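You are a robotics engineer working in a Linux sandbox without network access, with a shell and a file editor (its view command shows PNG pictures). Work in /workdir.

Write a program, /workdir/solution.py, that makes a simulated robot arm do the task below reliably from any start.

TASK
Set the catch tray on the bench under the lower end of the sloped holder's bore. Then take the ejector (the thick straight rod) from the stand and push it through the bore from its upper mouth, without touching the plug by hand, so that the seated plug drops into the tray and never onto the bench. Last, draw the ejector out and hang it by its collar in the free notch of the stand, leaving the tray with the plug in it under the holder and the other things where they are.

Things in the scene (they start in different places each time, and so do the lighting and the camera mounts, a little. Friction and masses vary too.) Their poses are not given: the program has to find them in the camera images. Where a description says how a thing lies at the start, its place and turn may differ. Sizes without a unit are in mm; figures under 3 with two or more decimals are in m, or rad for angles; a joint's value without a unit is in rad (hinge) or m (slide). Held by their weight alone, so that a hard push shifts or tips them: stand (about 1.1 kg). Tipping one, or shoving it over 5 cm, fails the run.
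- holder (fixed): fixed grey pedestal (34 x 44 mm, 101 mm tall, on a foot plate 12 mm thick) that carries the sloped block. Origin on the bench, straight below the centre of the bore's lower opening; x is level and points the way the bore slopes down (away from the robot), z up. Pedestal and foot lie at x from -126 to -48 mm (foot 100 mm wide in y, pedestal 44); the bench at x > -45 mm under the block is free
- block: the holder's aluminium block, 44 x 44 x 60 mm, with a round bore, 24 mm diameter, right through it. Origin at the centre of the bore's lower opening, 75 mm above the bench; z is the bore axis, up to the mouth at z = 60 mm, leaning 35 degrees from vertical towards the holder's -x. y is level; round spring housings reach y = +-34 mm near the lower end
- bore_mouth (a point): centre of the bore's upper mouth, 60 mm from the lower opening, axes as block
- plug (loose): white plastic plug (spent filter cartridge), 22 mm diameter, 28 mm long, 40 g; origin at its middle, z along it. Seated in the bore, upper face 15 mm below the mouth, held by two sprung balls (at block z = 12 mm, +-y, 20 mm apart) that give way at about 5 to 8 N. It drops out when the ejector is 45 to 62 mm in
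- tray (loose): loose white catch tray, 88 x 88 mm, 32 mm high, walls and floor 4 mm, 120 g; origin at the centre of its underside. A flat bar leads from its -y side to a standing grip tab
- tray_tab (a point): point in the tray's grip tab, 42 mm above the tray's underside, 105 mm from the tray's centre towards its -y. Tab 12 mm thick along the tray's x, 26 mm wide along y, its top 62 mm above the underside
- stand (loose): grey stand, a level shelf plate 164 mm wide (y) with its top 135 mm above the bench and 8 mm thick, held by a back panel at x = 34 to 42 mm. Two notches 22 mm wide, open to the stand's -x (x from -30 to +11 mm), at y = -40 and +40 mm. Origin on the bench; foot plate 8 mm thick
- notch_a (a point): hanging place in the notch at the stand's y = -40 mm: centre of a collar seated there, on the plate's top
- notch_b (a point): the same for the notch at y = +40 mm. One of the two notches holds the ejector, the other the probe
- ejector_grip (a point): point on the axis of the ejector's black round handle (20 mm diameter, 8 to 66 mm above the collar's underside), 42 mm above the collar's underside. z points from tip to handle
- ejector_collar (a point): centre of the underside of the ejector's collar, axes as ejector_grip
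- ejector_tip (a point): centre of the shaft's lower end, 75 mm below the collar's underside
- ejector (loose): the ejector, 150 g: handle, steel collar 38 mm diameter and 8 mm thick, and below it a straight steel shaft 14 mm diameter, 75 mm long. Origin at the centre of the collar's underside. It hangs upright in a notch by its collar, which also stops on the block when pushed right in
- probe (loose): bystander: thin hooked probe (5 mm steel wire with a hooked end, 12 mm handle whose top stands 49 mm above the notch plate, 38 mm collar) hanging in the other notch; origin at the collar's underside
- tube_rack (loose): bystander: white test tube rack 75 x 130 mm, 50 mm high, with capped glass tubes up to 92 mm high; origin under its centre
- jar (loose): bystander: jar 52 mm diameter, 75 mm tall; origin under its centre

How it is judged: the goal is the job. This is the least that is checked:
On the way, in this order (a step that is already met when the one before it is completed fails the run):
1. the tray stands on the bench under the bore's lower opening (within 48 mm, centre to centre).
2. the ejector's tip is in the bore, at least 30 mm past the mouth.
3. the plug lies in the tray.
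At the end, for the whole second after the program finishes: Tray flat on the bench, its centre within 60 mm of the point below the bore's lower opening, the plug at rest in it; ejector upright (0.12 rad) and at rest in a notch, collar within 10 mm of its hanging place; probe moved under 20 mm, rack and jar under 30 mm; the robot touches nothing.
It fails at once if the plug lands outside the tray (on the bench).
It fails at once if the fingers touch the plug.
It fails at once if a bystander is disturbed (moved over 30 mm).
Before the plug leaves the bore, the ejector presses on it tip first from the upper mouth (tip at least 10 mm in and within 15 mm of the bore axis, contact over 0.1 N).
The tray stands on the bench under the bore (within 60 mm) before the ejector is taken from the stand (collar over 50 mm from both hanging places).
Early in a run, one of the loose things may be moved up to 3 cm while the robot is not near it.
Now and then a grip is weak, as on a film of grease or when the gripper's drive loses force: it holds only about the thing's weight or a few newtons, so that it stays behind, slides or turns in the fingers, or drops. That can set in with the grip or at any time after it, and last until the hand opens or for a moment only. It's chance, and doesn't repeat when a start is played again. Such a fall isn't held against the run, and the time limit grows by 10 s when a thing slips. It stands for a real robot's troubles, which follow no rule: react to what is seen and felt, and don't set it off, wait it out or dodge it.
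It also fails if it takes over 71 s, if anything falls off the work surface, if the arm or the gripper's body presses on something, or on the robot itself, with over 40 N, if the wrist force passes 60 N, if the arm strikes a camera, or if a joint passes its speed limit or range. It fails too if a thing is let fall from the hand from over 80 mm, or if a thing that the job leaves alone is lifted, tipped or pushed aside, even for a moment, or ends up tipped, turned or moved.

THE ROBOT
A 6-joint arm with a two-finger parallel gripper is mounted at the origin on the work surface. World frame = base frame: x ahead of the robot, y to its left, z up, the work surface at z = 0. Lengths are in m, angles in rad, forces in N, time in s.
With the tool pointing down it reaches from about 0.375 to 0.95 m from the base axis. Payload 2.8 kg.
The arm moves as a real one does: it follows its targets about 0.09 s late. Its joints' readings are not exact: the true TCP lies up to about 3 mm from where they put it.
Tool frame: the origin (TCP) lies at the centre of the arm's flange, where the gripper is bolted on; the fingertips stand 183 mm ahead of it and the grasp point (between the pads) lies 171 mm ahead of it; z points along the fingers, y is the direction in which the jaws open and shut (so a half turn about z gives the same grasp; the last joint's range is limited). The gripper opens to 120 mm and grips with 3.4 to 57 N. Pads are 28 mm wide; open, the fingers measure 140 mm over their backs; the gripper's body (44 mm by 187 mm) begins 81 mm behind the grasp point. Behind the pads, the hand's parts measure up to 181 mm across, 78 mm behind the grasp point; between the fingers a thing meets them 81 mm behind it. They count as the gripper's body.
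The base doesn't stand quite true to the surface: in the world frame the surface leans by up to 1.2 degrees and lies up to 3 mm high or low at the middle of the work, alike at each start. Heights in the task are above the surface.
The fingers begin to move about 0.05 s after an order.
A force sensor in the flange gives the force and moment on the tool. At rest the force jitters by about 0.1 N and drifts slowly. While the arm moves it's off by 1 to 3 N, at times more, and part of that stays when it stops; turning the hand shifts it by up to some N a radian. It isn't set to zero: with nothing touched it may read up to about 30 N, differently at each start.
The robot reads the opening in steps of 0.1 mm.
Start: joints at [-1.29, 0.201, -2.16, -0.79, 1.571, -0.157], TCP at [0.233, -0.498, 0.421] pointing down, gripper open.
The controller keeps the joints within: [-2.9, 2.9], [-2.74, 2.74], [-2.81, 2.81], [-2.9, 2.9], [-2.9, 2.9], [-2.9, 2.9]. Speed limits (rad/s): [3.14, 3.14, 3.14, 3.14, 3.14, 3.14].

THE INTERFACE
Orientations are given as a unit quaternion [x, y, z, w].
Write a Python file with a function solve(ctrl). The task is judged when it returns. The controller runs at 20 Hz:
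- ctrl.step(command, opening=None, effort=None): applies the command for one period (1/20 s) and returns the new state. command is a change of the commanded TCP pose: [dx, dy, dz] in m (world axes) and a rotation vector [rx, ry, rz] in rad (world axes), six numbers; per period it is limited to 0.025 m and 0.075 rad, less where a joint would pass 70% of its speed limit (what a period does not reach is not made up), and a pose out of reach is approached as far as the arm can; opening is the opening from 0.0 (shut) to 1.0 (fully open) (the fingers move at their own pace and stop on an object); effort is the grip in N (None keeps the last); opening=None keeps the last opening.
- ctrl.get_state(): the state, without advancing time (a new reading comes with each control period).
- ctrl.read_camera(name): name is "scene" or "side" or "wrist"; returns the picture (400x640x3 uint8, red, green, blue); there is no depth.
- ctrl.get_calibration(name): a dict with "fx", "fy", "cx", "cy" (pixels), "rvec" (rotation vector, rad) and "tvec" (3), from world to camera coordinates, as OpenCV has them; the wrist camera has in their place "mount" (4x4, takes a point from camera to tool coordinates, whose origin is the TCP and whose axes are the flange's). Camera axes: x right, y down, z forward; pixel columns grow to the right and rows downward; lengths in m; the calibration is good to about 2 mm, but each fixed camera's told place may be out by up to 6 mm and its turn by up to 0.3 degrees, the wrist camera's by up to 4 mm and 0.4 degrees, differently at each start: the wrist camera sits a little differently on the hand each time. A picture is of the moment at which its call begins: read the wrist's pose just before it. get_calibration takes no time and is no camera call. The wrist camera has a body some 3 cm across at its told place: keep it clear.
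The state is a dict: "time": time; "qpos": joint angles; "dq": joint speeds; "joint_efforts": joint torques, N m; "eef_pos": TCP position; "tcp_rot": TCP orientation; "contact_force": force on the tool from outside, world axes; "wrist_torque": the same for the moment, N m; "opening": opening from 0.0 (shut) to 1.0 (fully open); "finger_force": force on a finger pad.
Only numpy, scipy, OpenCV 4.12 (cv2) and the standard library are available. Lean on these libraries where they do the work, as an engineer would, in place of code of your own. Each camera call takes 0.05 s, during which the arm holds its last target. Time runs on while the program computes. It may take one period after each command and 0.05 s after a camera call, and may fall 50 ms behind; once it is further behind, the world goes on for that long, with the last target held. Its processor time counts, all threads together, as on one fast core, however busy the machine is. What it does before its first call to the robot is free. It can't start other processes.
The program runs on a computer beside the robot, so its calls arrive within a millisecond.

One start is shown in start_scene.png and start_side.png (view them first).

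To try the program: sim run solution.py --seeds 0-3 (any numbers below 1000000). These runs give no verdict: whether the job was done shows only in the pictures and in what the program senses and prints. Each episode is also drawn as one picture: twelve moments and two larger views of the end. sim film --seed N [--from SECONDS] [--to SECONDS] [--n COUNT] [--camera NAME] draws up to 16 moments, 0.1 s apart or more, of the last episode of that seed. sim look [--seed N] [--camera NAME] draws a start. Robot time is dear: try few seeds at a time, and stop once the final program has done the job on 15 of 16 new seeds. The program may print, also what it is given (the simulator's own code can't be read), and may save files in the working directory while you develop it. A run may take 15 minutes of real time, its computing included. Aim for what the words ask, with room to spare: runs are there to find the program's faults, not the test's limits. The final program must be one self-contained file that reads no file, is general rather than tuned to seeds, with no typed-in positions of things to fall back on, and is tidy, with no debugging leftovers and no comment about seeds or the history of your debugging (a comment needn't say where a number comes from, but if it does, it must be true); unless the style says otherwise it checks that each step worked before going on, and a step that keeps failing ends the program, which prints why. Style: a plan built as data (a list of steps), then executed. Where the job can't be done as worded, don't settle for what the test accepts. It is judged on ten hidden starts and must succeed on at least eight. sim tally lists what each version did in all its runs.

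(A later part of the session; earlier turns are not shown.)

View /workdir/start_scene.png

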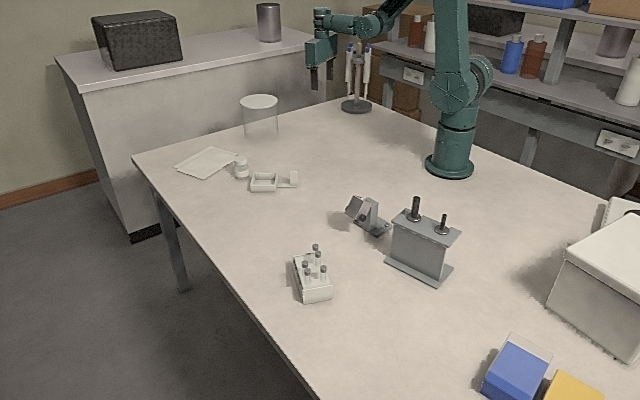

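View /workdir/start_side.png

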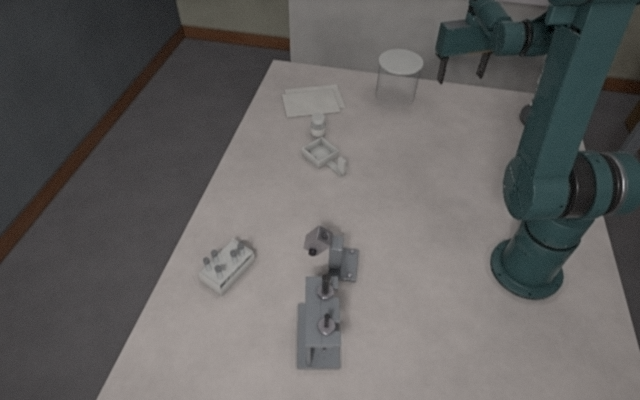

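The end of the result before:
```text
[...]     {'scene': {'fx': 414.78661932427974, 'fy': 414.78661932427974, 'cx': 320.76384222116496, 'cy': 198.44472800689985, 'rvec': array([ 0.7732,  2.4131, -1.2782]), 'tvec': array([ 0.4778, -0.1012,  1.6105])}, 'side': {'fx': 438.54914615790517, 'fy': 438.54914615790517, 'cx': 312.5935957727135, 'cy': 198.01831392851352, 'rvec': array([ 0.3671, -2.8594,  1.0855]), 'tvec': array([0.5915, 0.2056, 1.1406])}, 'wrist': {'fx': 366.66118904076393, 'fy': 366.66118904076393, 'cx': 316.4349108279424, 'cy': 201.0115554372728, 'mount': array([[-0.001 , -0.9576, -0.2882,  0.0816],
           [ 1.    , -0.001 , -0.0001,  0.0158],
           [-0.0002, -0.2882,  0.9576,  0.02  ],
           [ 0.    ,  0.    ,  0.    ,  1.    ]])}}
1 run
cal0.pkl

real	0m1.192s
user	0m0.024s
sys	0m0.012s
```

```bash
cd /workdir; cat > dev/bp.py <<'E'
import pickle,cv2,numpy as np
c=pickle.load(open('data/cal0.pkl','rb'))
def bp(n,u,v,z):
    k=c[n];R=cv2.Rodrigues(k['rvec'])[0];o=-R.T@k['tvec'];d=R.T@np.array([(u-k['cx'])/k['fx'],(v-k['cy'])/k['fy'],1]);return (o+d*(z-o[2])/d[2]).round(3),o.round(2)
for nm,u,v,z in [('tray',283,185,.03),('jar',225,172,.07),('block',347,207,.1),('ej',405,215,.14),('pr',425,232,.14),('rack',308,275,.05),('beaker',260,135,0),('paper',207,162,0),('corner',135,152,0),('edge',310,398,0),('box',540,315,0),('blue',470,390,0),('pip',358,107,0)]: print(nm,bp('scene',u,v,z))
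print(bp('side',300,200,0))
E
python3 dev/bp.py; for s in 4 5 6 7 8 9 10 11 12 13 14 15; do sim look --seed $s --camera scene; done >/dev/null; python3 -c "
import cv2,numpy as np
im=[cv2.imread(f'pics/look_{i}.png')[100:360,120:520] for i in range(13,25)]
cv2.imwrite('m.png',np.vstack([np.hstack(im[i*4:i*4+4]) for i in range(3)]))"
```

View /workdir/m.png

```text
tray (array([ 0.585, -0.234,  0.03 ]), array([1.21, 0.84, 0.81]))
jar (array([ 0.739, -0.367,  0.07 ]), array([1.21, 0.84, 0.81]))
block (array([0.55 , 0.075, 0.1  ]), array([1.21, 0.84, 0.81]))
ej (array([0.481, 0.239, 0.14 ]), array([1.21, 0.84, 0.81]))
pr (array([0.493, 0.322, 0.14 ]), array([1.21, 0.84, 0.81]))
rack (array([0.777, 0.201, 0.05 ]), array([1.21, 0.84, 0.81]))
beaker (array([ 0.423, -0.695,  0.   ]), array([1.21, 0.84, 0.81]))
paper (array([ 0.719, -0.595,  0.   ]), array([1.21, 0.84, 0.81]))
corner (array([ 0.928, -0.841,  0.   ]), array([1.21, 0.84, 0.81]))
edge (array([0.944, 0.451, 0.   ]), array([1.21, 0.84, 0.81]))
box (array([0.356, 0.605, 0.   ]), array([1.21, 0.84, 0.81]))
blue (array([0.664, 0.629, 0.   ]), array([1.21, 0.84, 0.81]))
pip (array([-0.162, -0.706, -0.   ]), array([1.21, 0.84, 0.81]))
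(array([ 0.671, -0.091, -0.   ]), array([0.45, 0.73, 0.98]))
```

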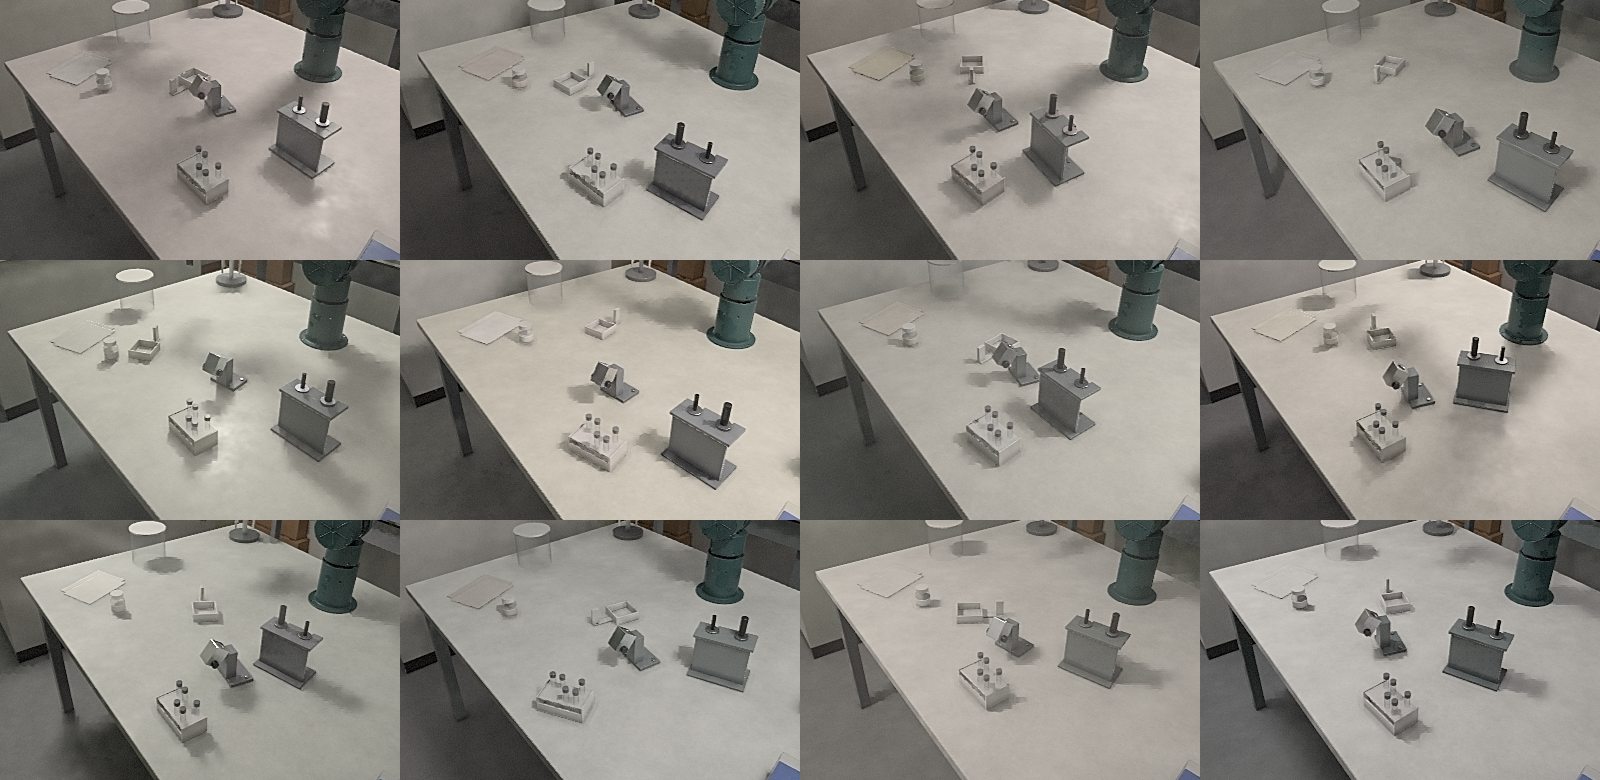

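```bash
cd /workdir; cat > dev/p1.py <<'E'
import numpy as np, pickle, os, glob
from scipy.spatial.transform import Rotation as Ro
def down(yaw,tilt=0):
    return Ro.from_euler('z',yaw)*Ro.from_euler('y',-tilt)*Ro.from_euler('x',np.pi)
def solve(ctrl):
    s=ctrl.get_state(); P=s['eef_pos'].copy(); Q=Ro.from_quat(s['tcp_rot'])
    log=[];views=[]
    cal={n:ctrl.get_calibration(n) for n in ('scene','side','wrist')}
    def snap(n):
        st=ctrl.get_state(); views.append((n,st,ctrl.read_camera(n)))
    snap('scene');snap('side')
    def go(p,q):
        nonlocal P,Q
        p=np.array(p);d=p-P;r=(q*Q.inv()).as_rotvec()
        n=int(max(np.linalg.norm(d)/.02,np.linalg.norm(r)/.06)*1.57)+3
        u=np.diff((1-np.cos(np.linspace(0,np.pi,n+1)))/2)
        for k in u:
            P=P+d*k;Q=Ro.from_rotvec(r*k)*Q
            log.append((P,Q.as_quat(),ctrl.step(np.r_[d*k,r*k])))
        for i in range(6): log.append((P,Q.as_quat(),ctrl.step(np.zeros(6))))
        st=log[-1][2]
        print(round(st['time'],2),((st['eef_pos']-P)*1e3).round(1),((Ro.from_quat(st['tcp_rot'])*Q.inv()).as_rotvec()*1e3).round(1),st['qpos'].round(2),st['contact_force'].round(1))
        snap('wrist')
    go([.52,-.25,.50],down(-.4,.25))
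    go([.55,-.25,.33],down(-.4,.1))
    go([.52,.1,.52],down(0,.25))
    go([.36,.05,.40],down(0,.61))
    go([.50,.30,.43],down(.2,.2))
    snap('scene');snap('side')
    pickle.dump((cal,views,log),open(f'data/s{len(glob.glob("data/s*.pkl"))}.pkl','wb'))
E
for s in 0 1 2 4; do sim run dev/p1.py --seeds $s; done; python3 -c "
import cv2,numpy as np,pickle
rows=[]
for i in range(4):
    c,v,l=pickle.load(open(f'data/s{i}.pkl','rb')); rows.append(np.vstack([x[2][...,::-1] for x in v if x[0]=='wrist']))
cv2.imwrite('m.png',np.hstack(rows[:3]))"
```

View /workdir/m.png

```text
seed 0: ran (9.6 s)
  peaks (forces smoothed over 0.04 s; joint_speed as a share of its limit): {'wrist_N': 1.85, 'joint_speed': 0.7}
  printed:
    2.05 [-0.2 -0.1  1.1] [-1.1 -4.7 -0. ] [-0.6   0.19 -2.08 -0.94  1.62 -0.2 ] [  3.2  13.2 -25.5]
    3.2 [ 0.4 -0.6 -0.2] [-1.7 -3.4  0.8] [-0.57  0.54 -2.1  -1.17  1.59 -0.17] [  2.8  12.7 -24.5]
    5.25 [-0.4 -0.2  1.3] [-0.6 -5.7  0.2] [ 0.03  0.05 -2.17 -0.9   1.56  0.03] [  0.2  10.3 -24.8]
    6.55 [3.5 1.1 4. ] [-2.1 -7.7  0.5] [-0.11  0.47 -2.75 -2.27  1.63 -0.09] [  1.7  11.3 -26.3]
    8.15 [ 1.5 -1.4  1.1] [-1.5  0.2 -1.6] [ 0.39  0.32 -2.12 -1.06  1.53  0.19] [  0.1  10.3 -24.5]
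seed 0 drawn, picture: /workdir/pics/film_2_0.png
1 run
seed 1: ran (9.6 s)
  peaks (forces smoothed over 0.04 s; joint_speed as a share of its limit): {'wrist_N': 1.85, 'joint_speed': 0.7}
  printed:
    2.05 [-0.2 -0.1  1.1] [-1.1 -4.7 -0. ] [-0.6   0.19 -2.08 -0.94  1.62 -0.2 ] [  2.4 -10.   -4.5]
    3.2 [ 0.4 -0.6 -0.2] [-1.7 -3.4  0.8] [-0.57  0.54 -2.1  -1.17  1.59 -0.17] [ 3.8 -9.8 -5.8]
    5.25 [-0.4 -0.2  1.3] [-0.6 -5.8  0.2] [ 0.03  0.05 -2.17 -0.9   1.56  0.03] [ 2.8 -8.5 -4.9]
    6.55 [3.5 1.1 4. ] [-2.1 -7.7  0.5] [-0.11  0.47 -2.75 -2.27  1.63 -0.09] [ 1.9 -8.  -4. ]
    8.15 [ 1.5 -1.4  1.1] [-1.5  0.2 -1.6] [ 0.39  0.32 -2.12 -1.06  1.53  0.19] [ 3.1 -8.2 -4.6]
seed 1 drawn, picture: /workdir/pics/film_3_1.png
1 run
seed 2: ran (9.6 s)
  peaks (forces smoothed over 0.04 s; joint_speed as a share of its limit): {'wrist_N': 1.85, 'joint_speed': 0.7}
  printed:
    2.05 [-0.2 -0.1  1.1] [-1.1 -4.8 -0. ] [-0.6   0.19 -2.08 -0.94  1.62 -0.2 ] [ -0.4  -4.4 -19.9]
    3.2 [ 0.4 -0.6 -0.2] [-1.8 -3.4  0.8] [-0.57  0.54 -2.1  -1.17  1.59 -0.17] [ -0.4  -4.3 -19.8]
    5.25 [-0.4 -0.2  1.3] [-0.6 -5.8  0.2] [ 0.03  0.05 -2.17 -0.9   1.56  0.03] [ -1.   -3.5 -19.9]
    6.55 [3.5 1.1 4. ] [-2.1 -7.7  0.5] [-0.11  0.47 -2.75 -2.27  1.63 -0.09] [ -1.3  -3.7 -19.6]
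    8.15 [ 1.5 -1.4  1.1] [-1.5  0.2 -1.6] [ 0.39  0.32 -2.12 -1.06  1.53  0.19] [ -1.   -3.9 -19.4]
seed 2 drawn, picture: /workdir/pics/film_4_2.png
1 run
seed 4: ran (9.6 s)
  peaks (forces smoothed over 0.04 s; joint_speed as a share of its limit): {'wrist_N': 1.85, 'joint_speed': 0.7}
  printed:
    2.05 [-0.2 -0.1  1.1] [-1.1 -4.8 -0. ] [-0.6   0.19 -2.08 -0.94  1.62 -0.2 ] [-15.4  -2.3  -4.8]
    3.2 [ 0.4 -0.6 -0.2] [-1.8 -3.4  0.8] [-0.57  0.54 -2.1  -1.17  1.59 -0.17] [-14.3  -2.3  -5.1]
    5.25 [-0.4 -0.2  1.3] [-0.6 -5.8  0.2] [ 0.03  0.05 -2.17 -0.9   1.56  0.03] [-13.4  -2.3  -5.4]
    6.55 [3.5 1.1 4. ] [-2.1 -7.7  0.5] [-0.11  0.47 -2.75 -2.27  1.63 -0.09] [-14.   -2.8  -4.5]
    8.15 [ 1.5 -1.4  1.1] [-1.5  0.2 -1.6] [ 0.39  0.32 -2.12 -1.06  1.53  0.19] [-12.7  -2.6  -5.2]
seed 4 drawn, picture: /workdir/pics/film_5_4.png
1 run
```

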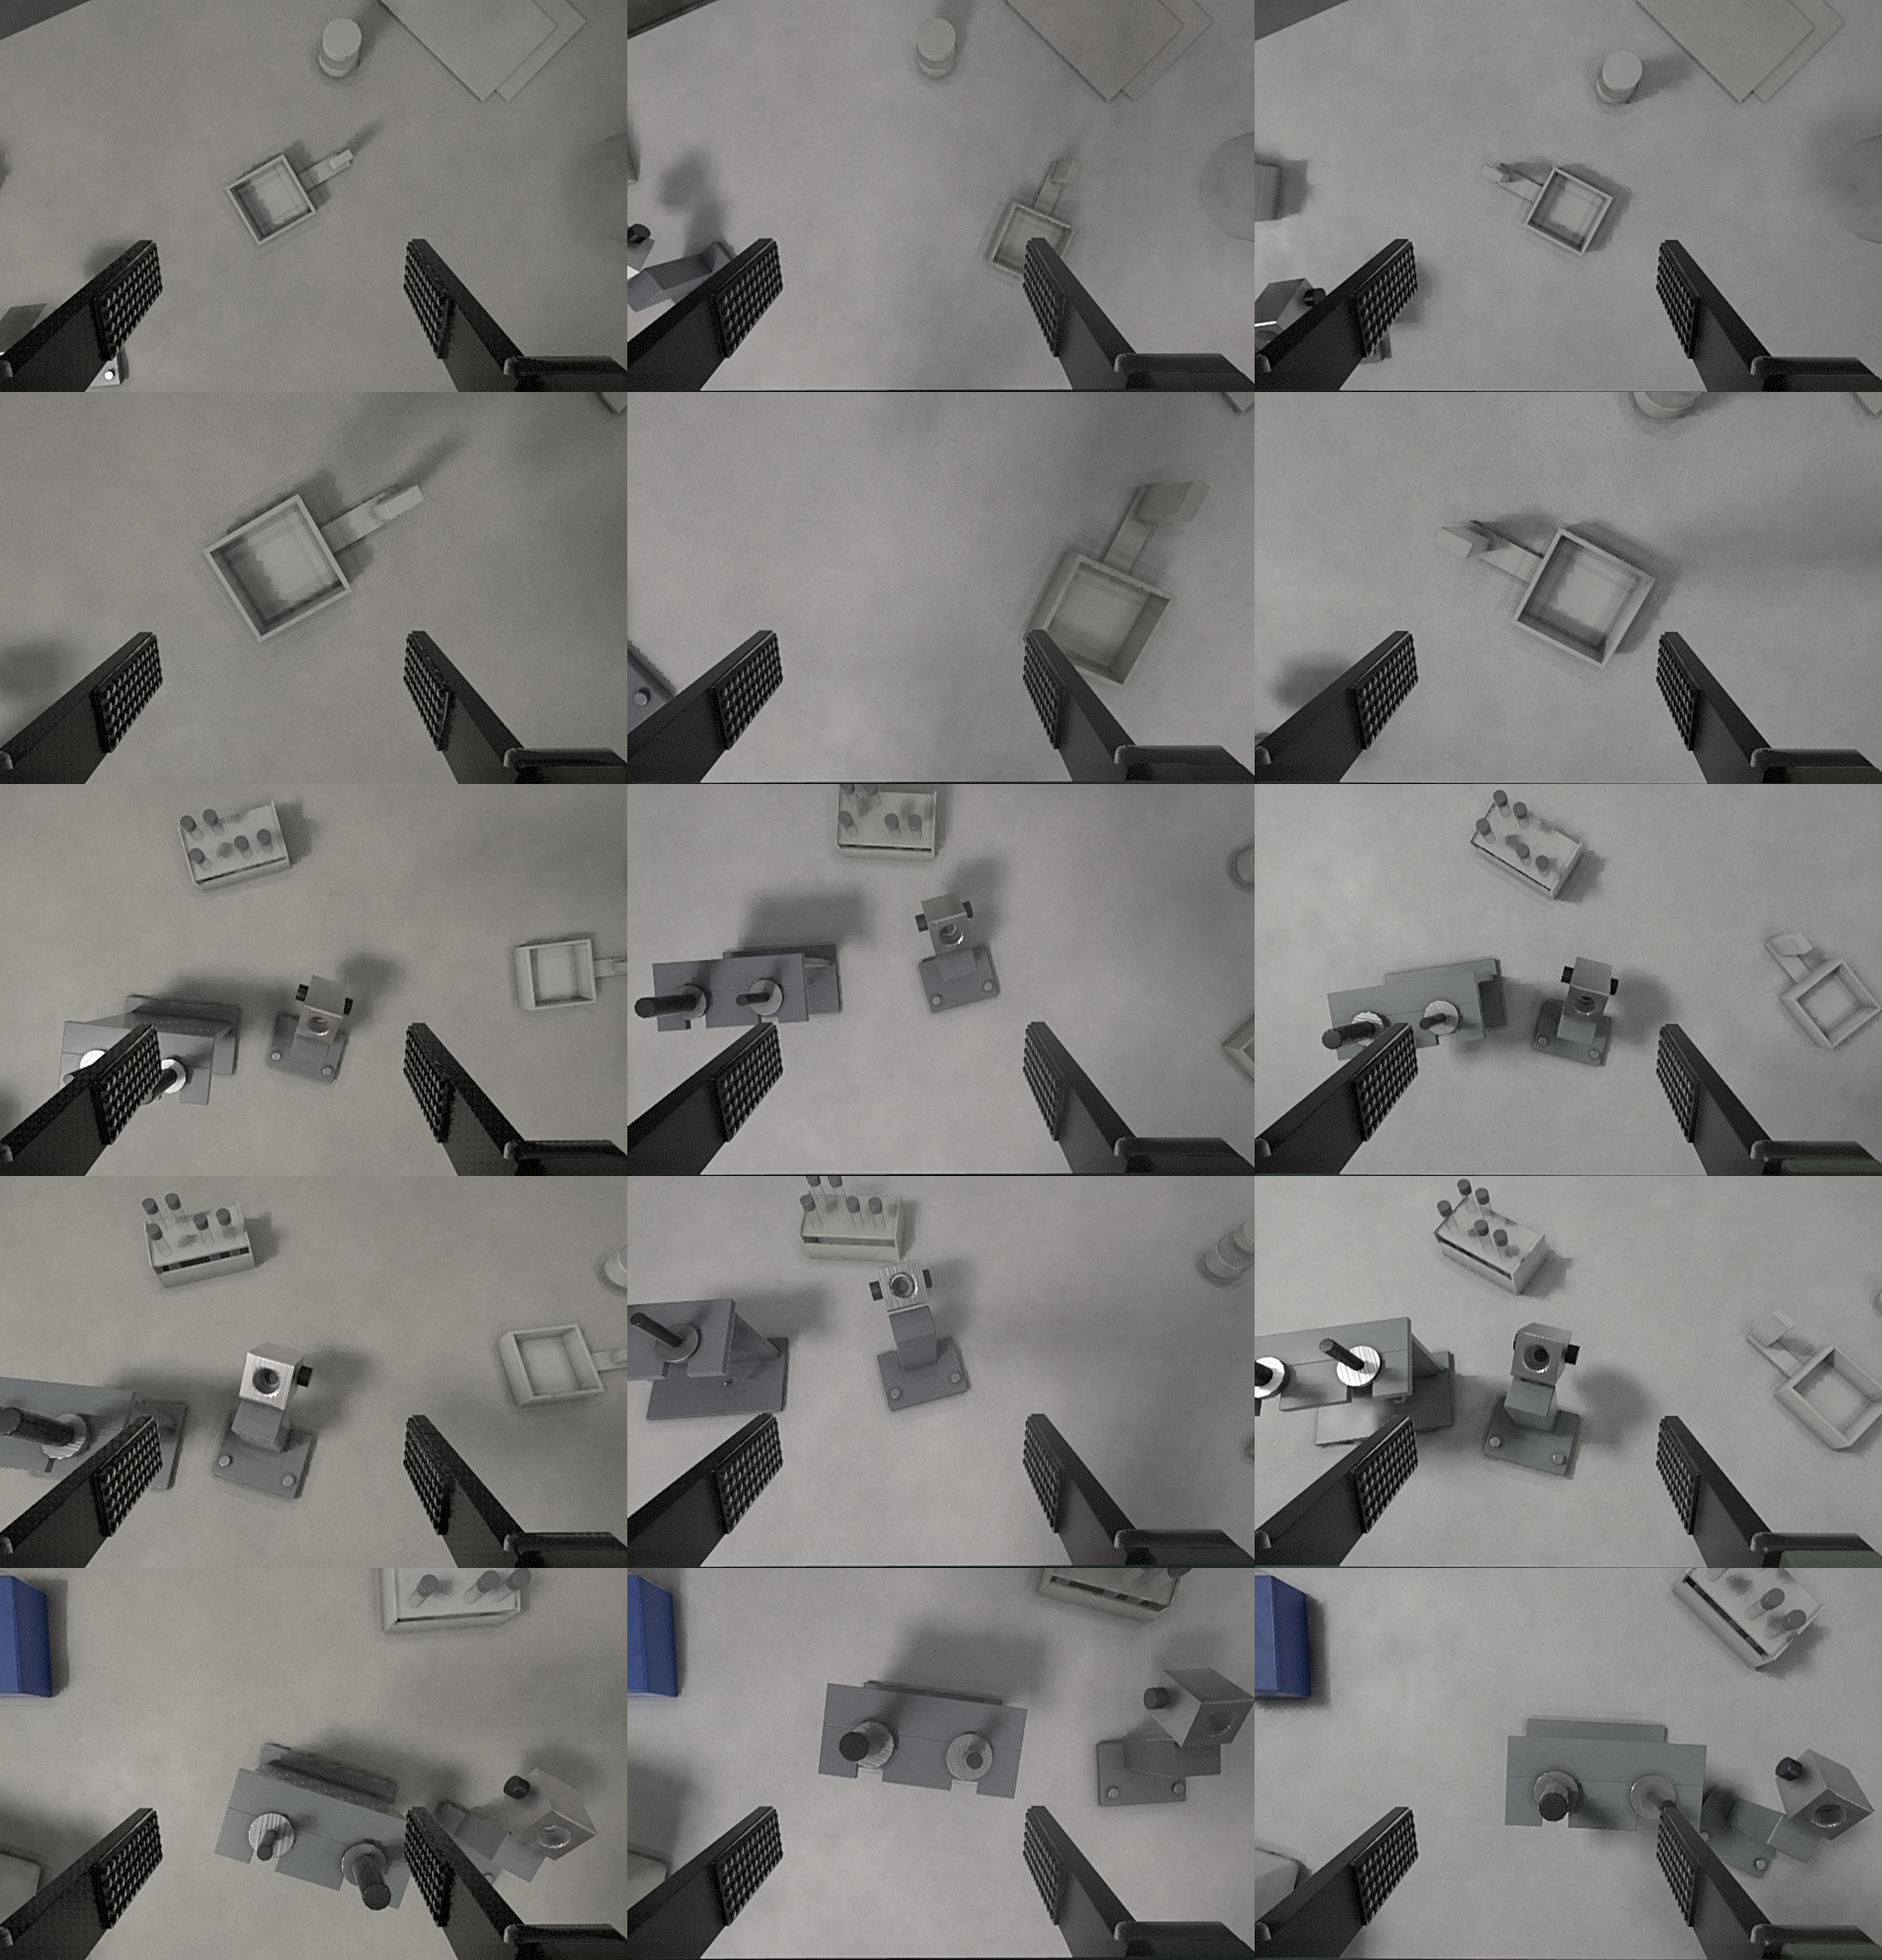

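```bash
cd /workdir; cat > dev/kin.py <<'E'
import numpy as np,pickle
from scipy.spatial.transform import Rotation as Ro
from scipy.optimize import least_squares
np.set_printoptions(precision=4,suppress=True,linewidth=160)
c,v,l=pickle.load(open('data/s0.pkl','rb'))
q=np.array([x[2]['qpos'] for x in l]);p=np.array([x[2]['eef_pos'] for x in l]);R=Ro.from_quat([x[2]['tcp_rot'] for x in l])
import itertools
best=[]
for s in itertools.product([1,-1],repeat=4):
  for off in [0,np.pi/2,-np.pi/2,np.pi]:
    phi=q[:,1]+s[0]*q[:,2]+s[1]*q[:,3]+off
    M=Ro.from_euler('z',q[:,0])*Ro.from_euler('y',phi)*Ro.from_euler('x',s[2]*(q[:,4]-np.pi/2))*Ro.from_euler('z',s[3]*q[:,5])
    D=M.inv()*R; m=D.mean(); best.append(((D*m.inv()).magnitude().max(),s,off,m.as_rotvec()))
best.sort(key=lambda x:x[0]);print(best[:3])
_,s,off,_=best[0]
def fk(a):
    z=Ro.from_euler('z',q[:,0]);a2=q[:,1];a3=a2+s[0]*q[:,2];a4=a3+s[1]*q[:,3]
    Y=lambda t:Ro.from_euler('y',t)
    return z.apply(np.array([0,a[0],a[1]])+Y(a2).apply([a[7],0,a[2]])+Y(a3).apply([a[8],0,a[3]])+Y(a4).apply([a[4],0,a[5]]))+R.apply([0,0,a[6]])
r=least_squares(lambda a:np.r_[(fk(a)-p).ravel(),1e-4*a[[4,7,8]]],np.ones(9)*.1);print(r.x,np.abs(r.fun).max())
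for x in l[25:45]: print(x[2]['time'],((x[2]['eef_pos']-x[0])*1e3).round(1),x[2]['dq'].round(2),x[2]['contact_force'].round(1),x[2]['wrist_torque'].round(3))
for i in range(4): print(pickle.load(open(f'data/s{i}.pkl','rb'))[0]['wrist'])
E
python3 dev/kin.py; python3 -c "
import cv2,numpy as np,pickle
V=[pickle.load(open(f'data/s{i}.pkl','rb'))[1] for i in range(4)]
def c(i,k,x,y): return cv2.resize(V[i][k][2][y:y+200,x:x+240,::-1],None,fx=2.6,fy=2.6,interpolation=cv2.INTER_CUBIC)
cv2.imwrite('m.png',np.vstack([np.hstack([c(0,3,200,70),c(2,3,170,100),c(1,3,370,80)]),np.hstack([c(0,5,150,140),c(1,5,150,60),c(2,5,0,120)]),np.hstack([c(1,6,180,80),c(1,6,400,80),c(1,5,0,80)])]))"
```

View /workdir/m.png

```text
[(np.float64(5.811514694185383e-16), (-1, 1, 1, -1), -1.5707963267948966, array([3.1416, 0.    , 0.    ])), (np.float64(8.272697818215215e-16), (-1, 1, -1, 1), 1.5707963267948966, array([ 0.    , -0.    ,  3.1416])), (np.float64(0.13559098922657714), (-1, 1, -1, -1), -1.5707963267948966, array([-3.1095, -0.    , -0.0131]))]
[ 0.0862  0.3299  0.4193  0.369  -0.      0.1999  0.0574  0.      0.    ] 3.3306690738754696e-16
1.4 [-18.7 -12.5  -1.2] [ 0.49  0.14  0.23 -0.09 -0.   -0.03] [  3.6  15.5 -25.1] [0.484 0.366 0.172]
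1.45 [-17.  -11.   -0.7] [ 0.44  0.13  0.22 -0.07 -0.   -0.03] [  3.4  12.3 -24.9] [0.438 0.367 0.165]
1.5 [-15.1  -9.4  -0.2] [ 0.39  0.13  0.21 -0.06  0.   -0.03] [  3.6  14.9 -24.7] [0.446 0.397 0.203]
1.55 [-13.1  -7.6   0.3] [ 0.33  0.12  0.2  -0.05 -0.   -0.03] [  3.2  14.1 -24.8] [0.436 0.391 0.192]
1.6 [-11.   -5.8   0.8] [ 0.27  0.11  0.17 -0.05  0.   -0.03] [  3.4  14.8 -25.1] [0.438 0.405 0.188]
1.65 [-8.6 -4.   1.4] [ 0.22  0.11  0.16 -0.05  0.   -0.03] [  4.1  14.6 -24.7] [0.469 0.389 0.191]
1.7 [-6.  -2.5  1.9] [ 0.16  0.1   0.12 -0.03 -0.   -0.02] [  2.7  13.  -24.7] [0.399 0.409 0.191]
1.75 [-3.4 -0.9  2. ] [ 0.1   0.08  0.08 -0.02 -0.   -0.01] [  3.8  14.1 -25.7] [0.429 0.399 0.192]
1.8 [-1.5  0.2  1.9] [ 0.04  0.05  0.04 -0.01 -0.   -0.01] [  3.3  13.3 -25.1] [0.42  0.402 0.179]
1.85 [-0.7  0.4  1.6] [ 0.    0.03  0.02 -0.01 -0.   -0.  ] [  3.5  13.2 -25. ] [0.401 0.414 0.18 ]
1.9 [-0.5  0.1  1.3] [-0.    0.02  0.01 -0.   -0.   -0.  ] [  3.2  13.  -25.1] [0.373 0.434 0.163]
1.95 [-0.4  0.1  1.1] [ 0.    0.01  0.01 -0.    0.01 -0.  ] [  3.5  13.3 -25.1] [0.381 0.428 0.169]
2.0 [-0.3  0.   1.1] [-0.    0.01  0.01 -0.   -0.    0.  ] [  3.2  13.2 -25. ] [0.412 0.433 0.165]
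2.05 [-0.2 -0.1  1.1] [ 0.    0.    0.01 -0.    0.   -0.  ] [  3.2  13.2 -25.5] [0.397 0.455 0.174]
2.15 [-0.4 -0.2  2.7] [-0.    0.    0.   -0.01 -0.01  0.  ] [  2.8  13.6 -25.9] [0.421 0.479 0.175]
2.2 [-1.  -0.3  7.4] [ 0.    0.04  0.   -0.06 -0.01  0.  ] [  2.3  13.8 -25.2] [0.436 0.456 0.19 ]
2.25 [-1.7 -0.7 14.2] [ 0.01  0.13  0.01 -0.15 -0.03 -0.  ] [  2.   13.5 -23.7] [0.398 0.483 0.168]
2.3 [-2.  -1.2 21.2] [ 0.03  0.25 -0.   -0.22 -0.03 -0.  ] [  1.9  14.3 -23. ] [0.415 0.461 0.172]
2.35 [-2.  -1.7 27.3] [ 0.04  0.37 -0.07 -0.31 -0.04  0.  ] [  3.4  12.4 -23.4] [0.346 0.366 0.156]
2.4 [-2.4 -1.8 30.8] [ 0.05  0.48 -0.12 -0.34 -0.05  0.05] [  2.8  13.1 -24.1] [0.399 0.404 0.154]
{'fx': 366.66118904076393, 'fy': 366.66118904076393, 'cx': 316.4349108279424, 'cy': 201.0115554372728, 'mount': array([[-0.001 , -0.9576, -0.2882,  0.0816],
       [ 1.    , -0.001 , -0.0001,  0.0158],
       [-0.0002, -0.2882,  0.9576,  0.02  ],
       [ 0.    ,  0.    ,  0.    ,  1.    ]])}
{'fx': 366.66118904076393, 'fy': 366.66118904076393, 'cx': 316.4349108279424, 'cy': 201.0115554372728, 'mount': array([[-0.001 , -0.9576, -0.2882,  0.0816],
       [ 1.    , -0.001 , -0.0001,  0.0158],
       [-0.0002, -0.2882,  0.9576,  0.02  ],
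       [ 0.    ,  0.    ,  0.    ,  1.    ]])}
{'fx': 366.66118904076393, 'fy': 366.66118904076393, 'cx': 316.4349108279424, 'cy': 201.0115554372728, 'mount': array([[-0.001 , -0.9576, -0.2882,  0.0816],
       [ 1.    , -0.001 , -0.0001,  0.0158],
       [-0.0002, -0.2882,  0.9576,  0.02  ],
       [ 0.    ,  0.    ,  0.    ,  1.    ]])}
{'fx': 366.66118904076393, 'fy': 366.66118904076393, 'cx': 316.4349108279424, 'cy': 201.0115554372728, 'mount': array([[-0.001 , -0.9576, -0.2882,  0.0816],
       [ 1.    , -0.001 , -0.0001,  0.0158],
       [-0.0002, -0.2882,  0.9576,  0.02  ],
       [ 0.    ,  0.    ,  0.    ,  1.    ]])}
```

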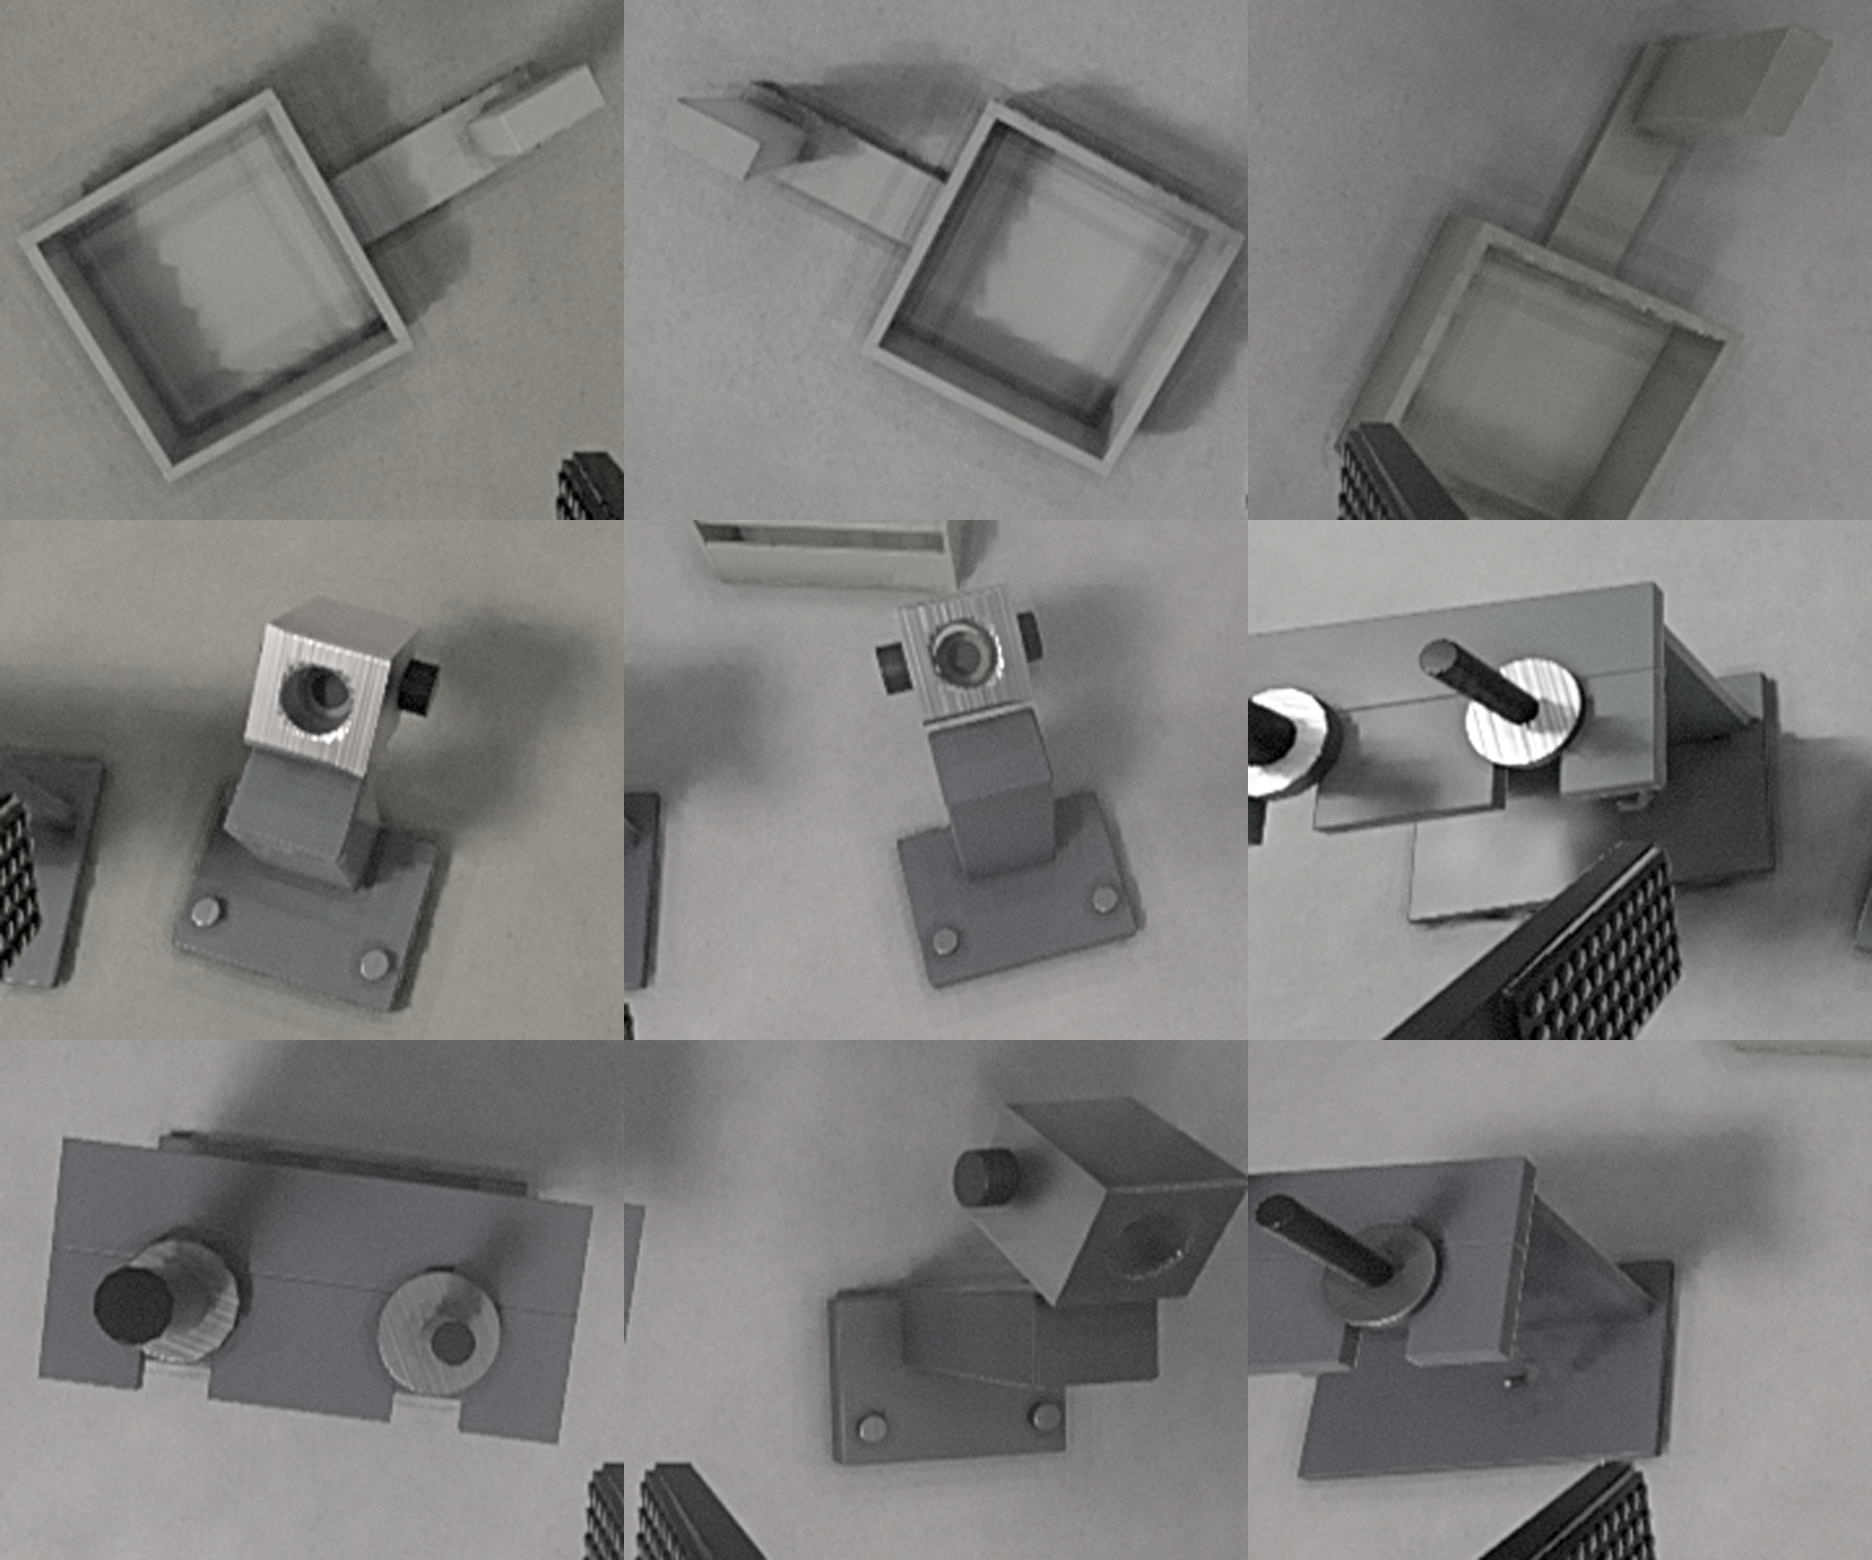

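```bash
cd /workdir; cat > dev/fing.py <<'E'
import cv2,numpy as np,pickle
rows=[]
for i in range(2):
    c,v,l=pickle.load(open(f'data/s{i}.pkl','rb')); k=c['wrist'];M=np.linalg.inv(k['mount'])
    im=v[3][2][...,::-1]; im=(255*(im/255.)**.5).astype(np.uint8)
    S=5;im=cv2.resize(im,None,fx=S,fy=S,interpolation=cv2.INTER_CUBIC)
    def pr(p):
        q=M[:3,:3]@np.array(p)/1e3+M[:3,3];return (int((k['fx']*q[0]/q[2]+k['cx']+.5)*S),int((k['fy']*q[1]/q[2]+k['cy']+.5)*S))
    for s in(1,-1):
        for p in [(14,60,183),(-14,60,183),(14,70,183),(14,60,143),(-14,60,143),(14,70,120),(14,60,159)]:
            cv2.circle(im,pr((p[0],s*p[1],p[2])),3,(0,0,255),-1)
    rows.append(np.hstack([im[230*S:,:190*S],im[230*S:,395*S:585*S]]))
cv2.imwrite('m.png',np.vstack(rows))
E
python3 dev/fing.py
```

View /workdir/m.png

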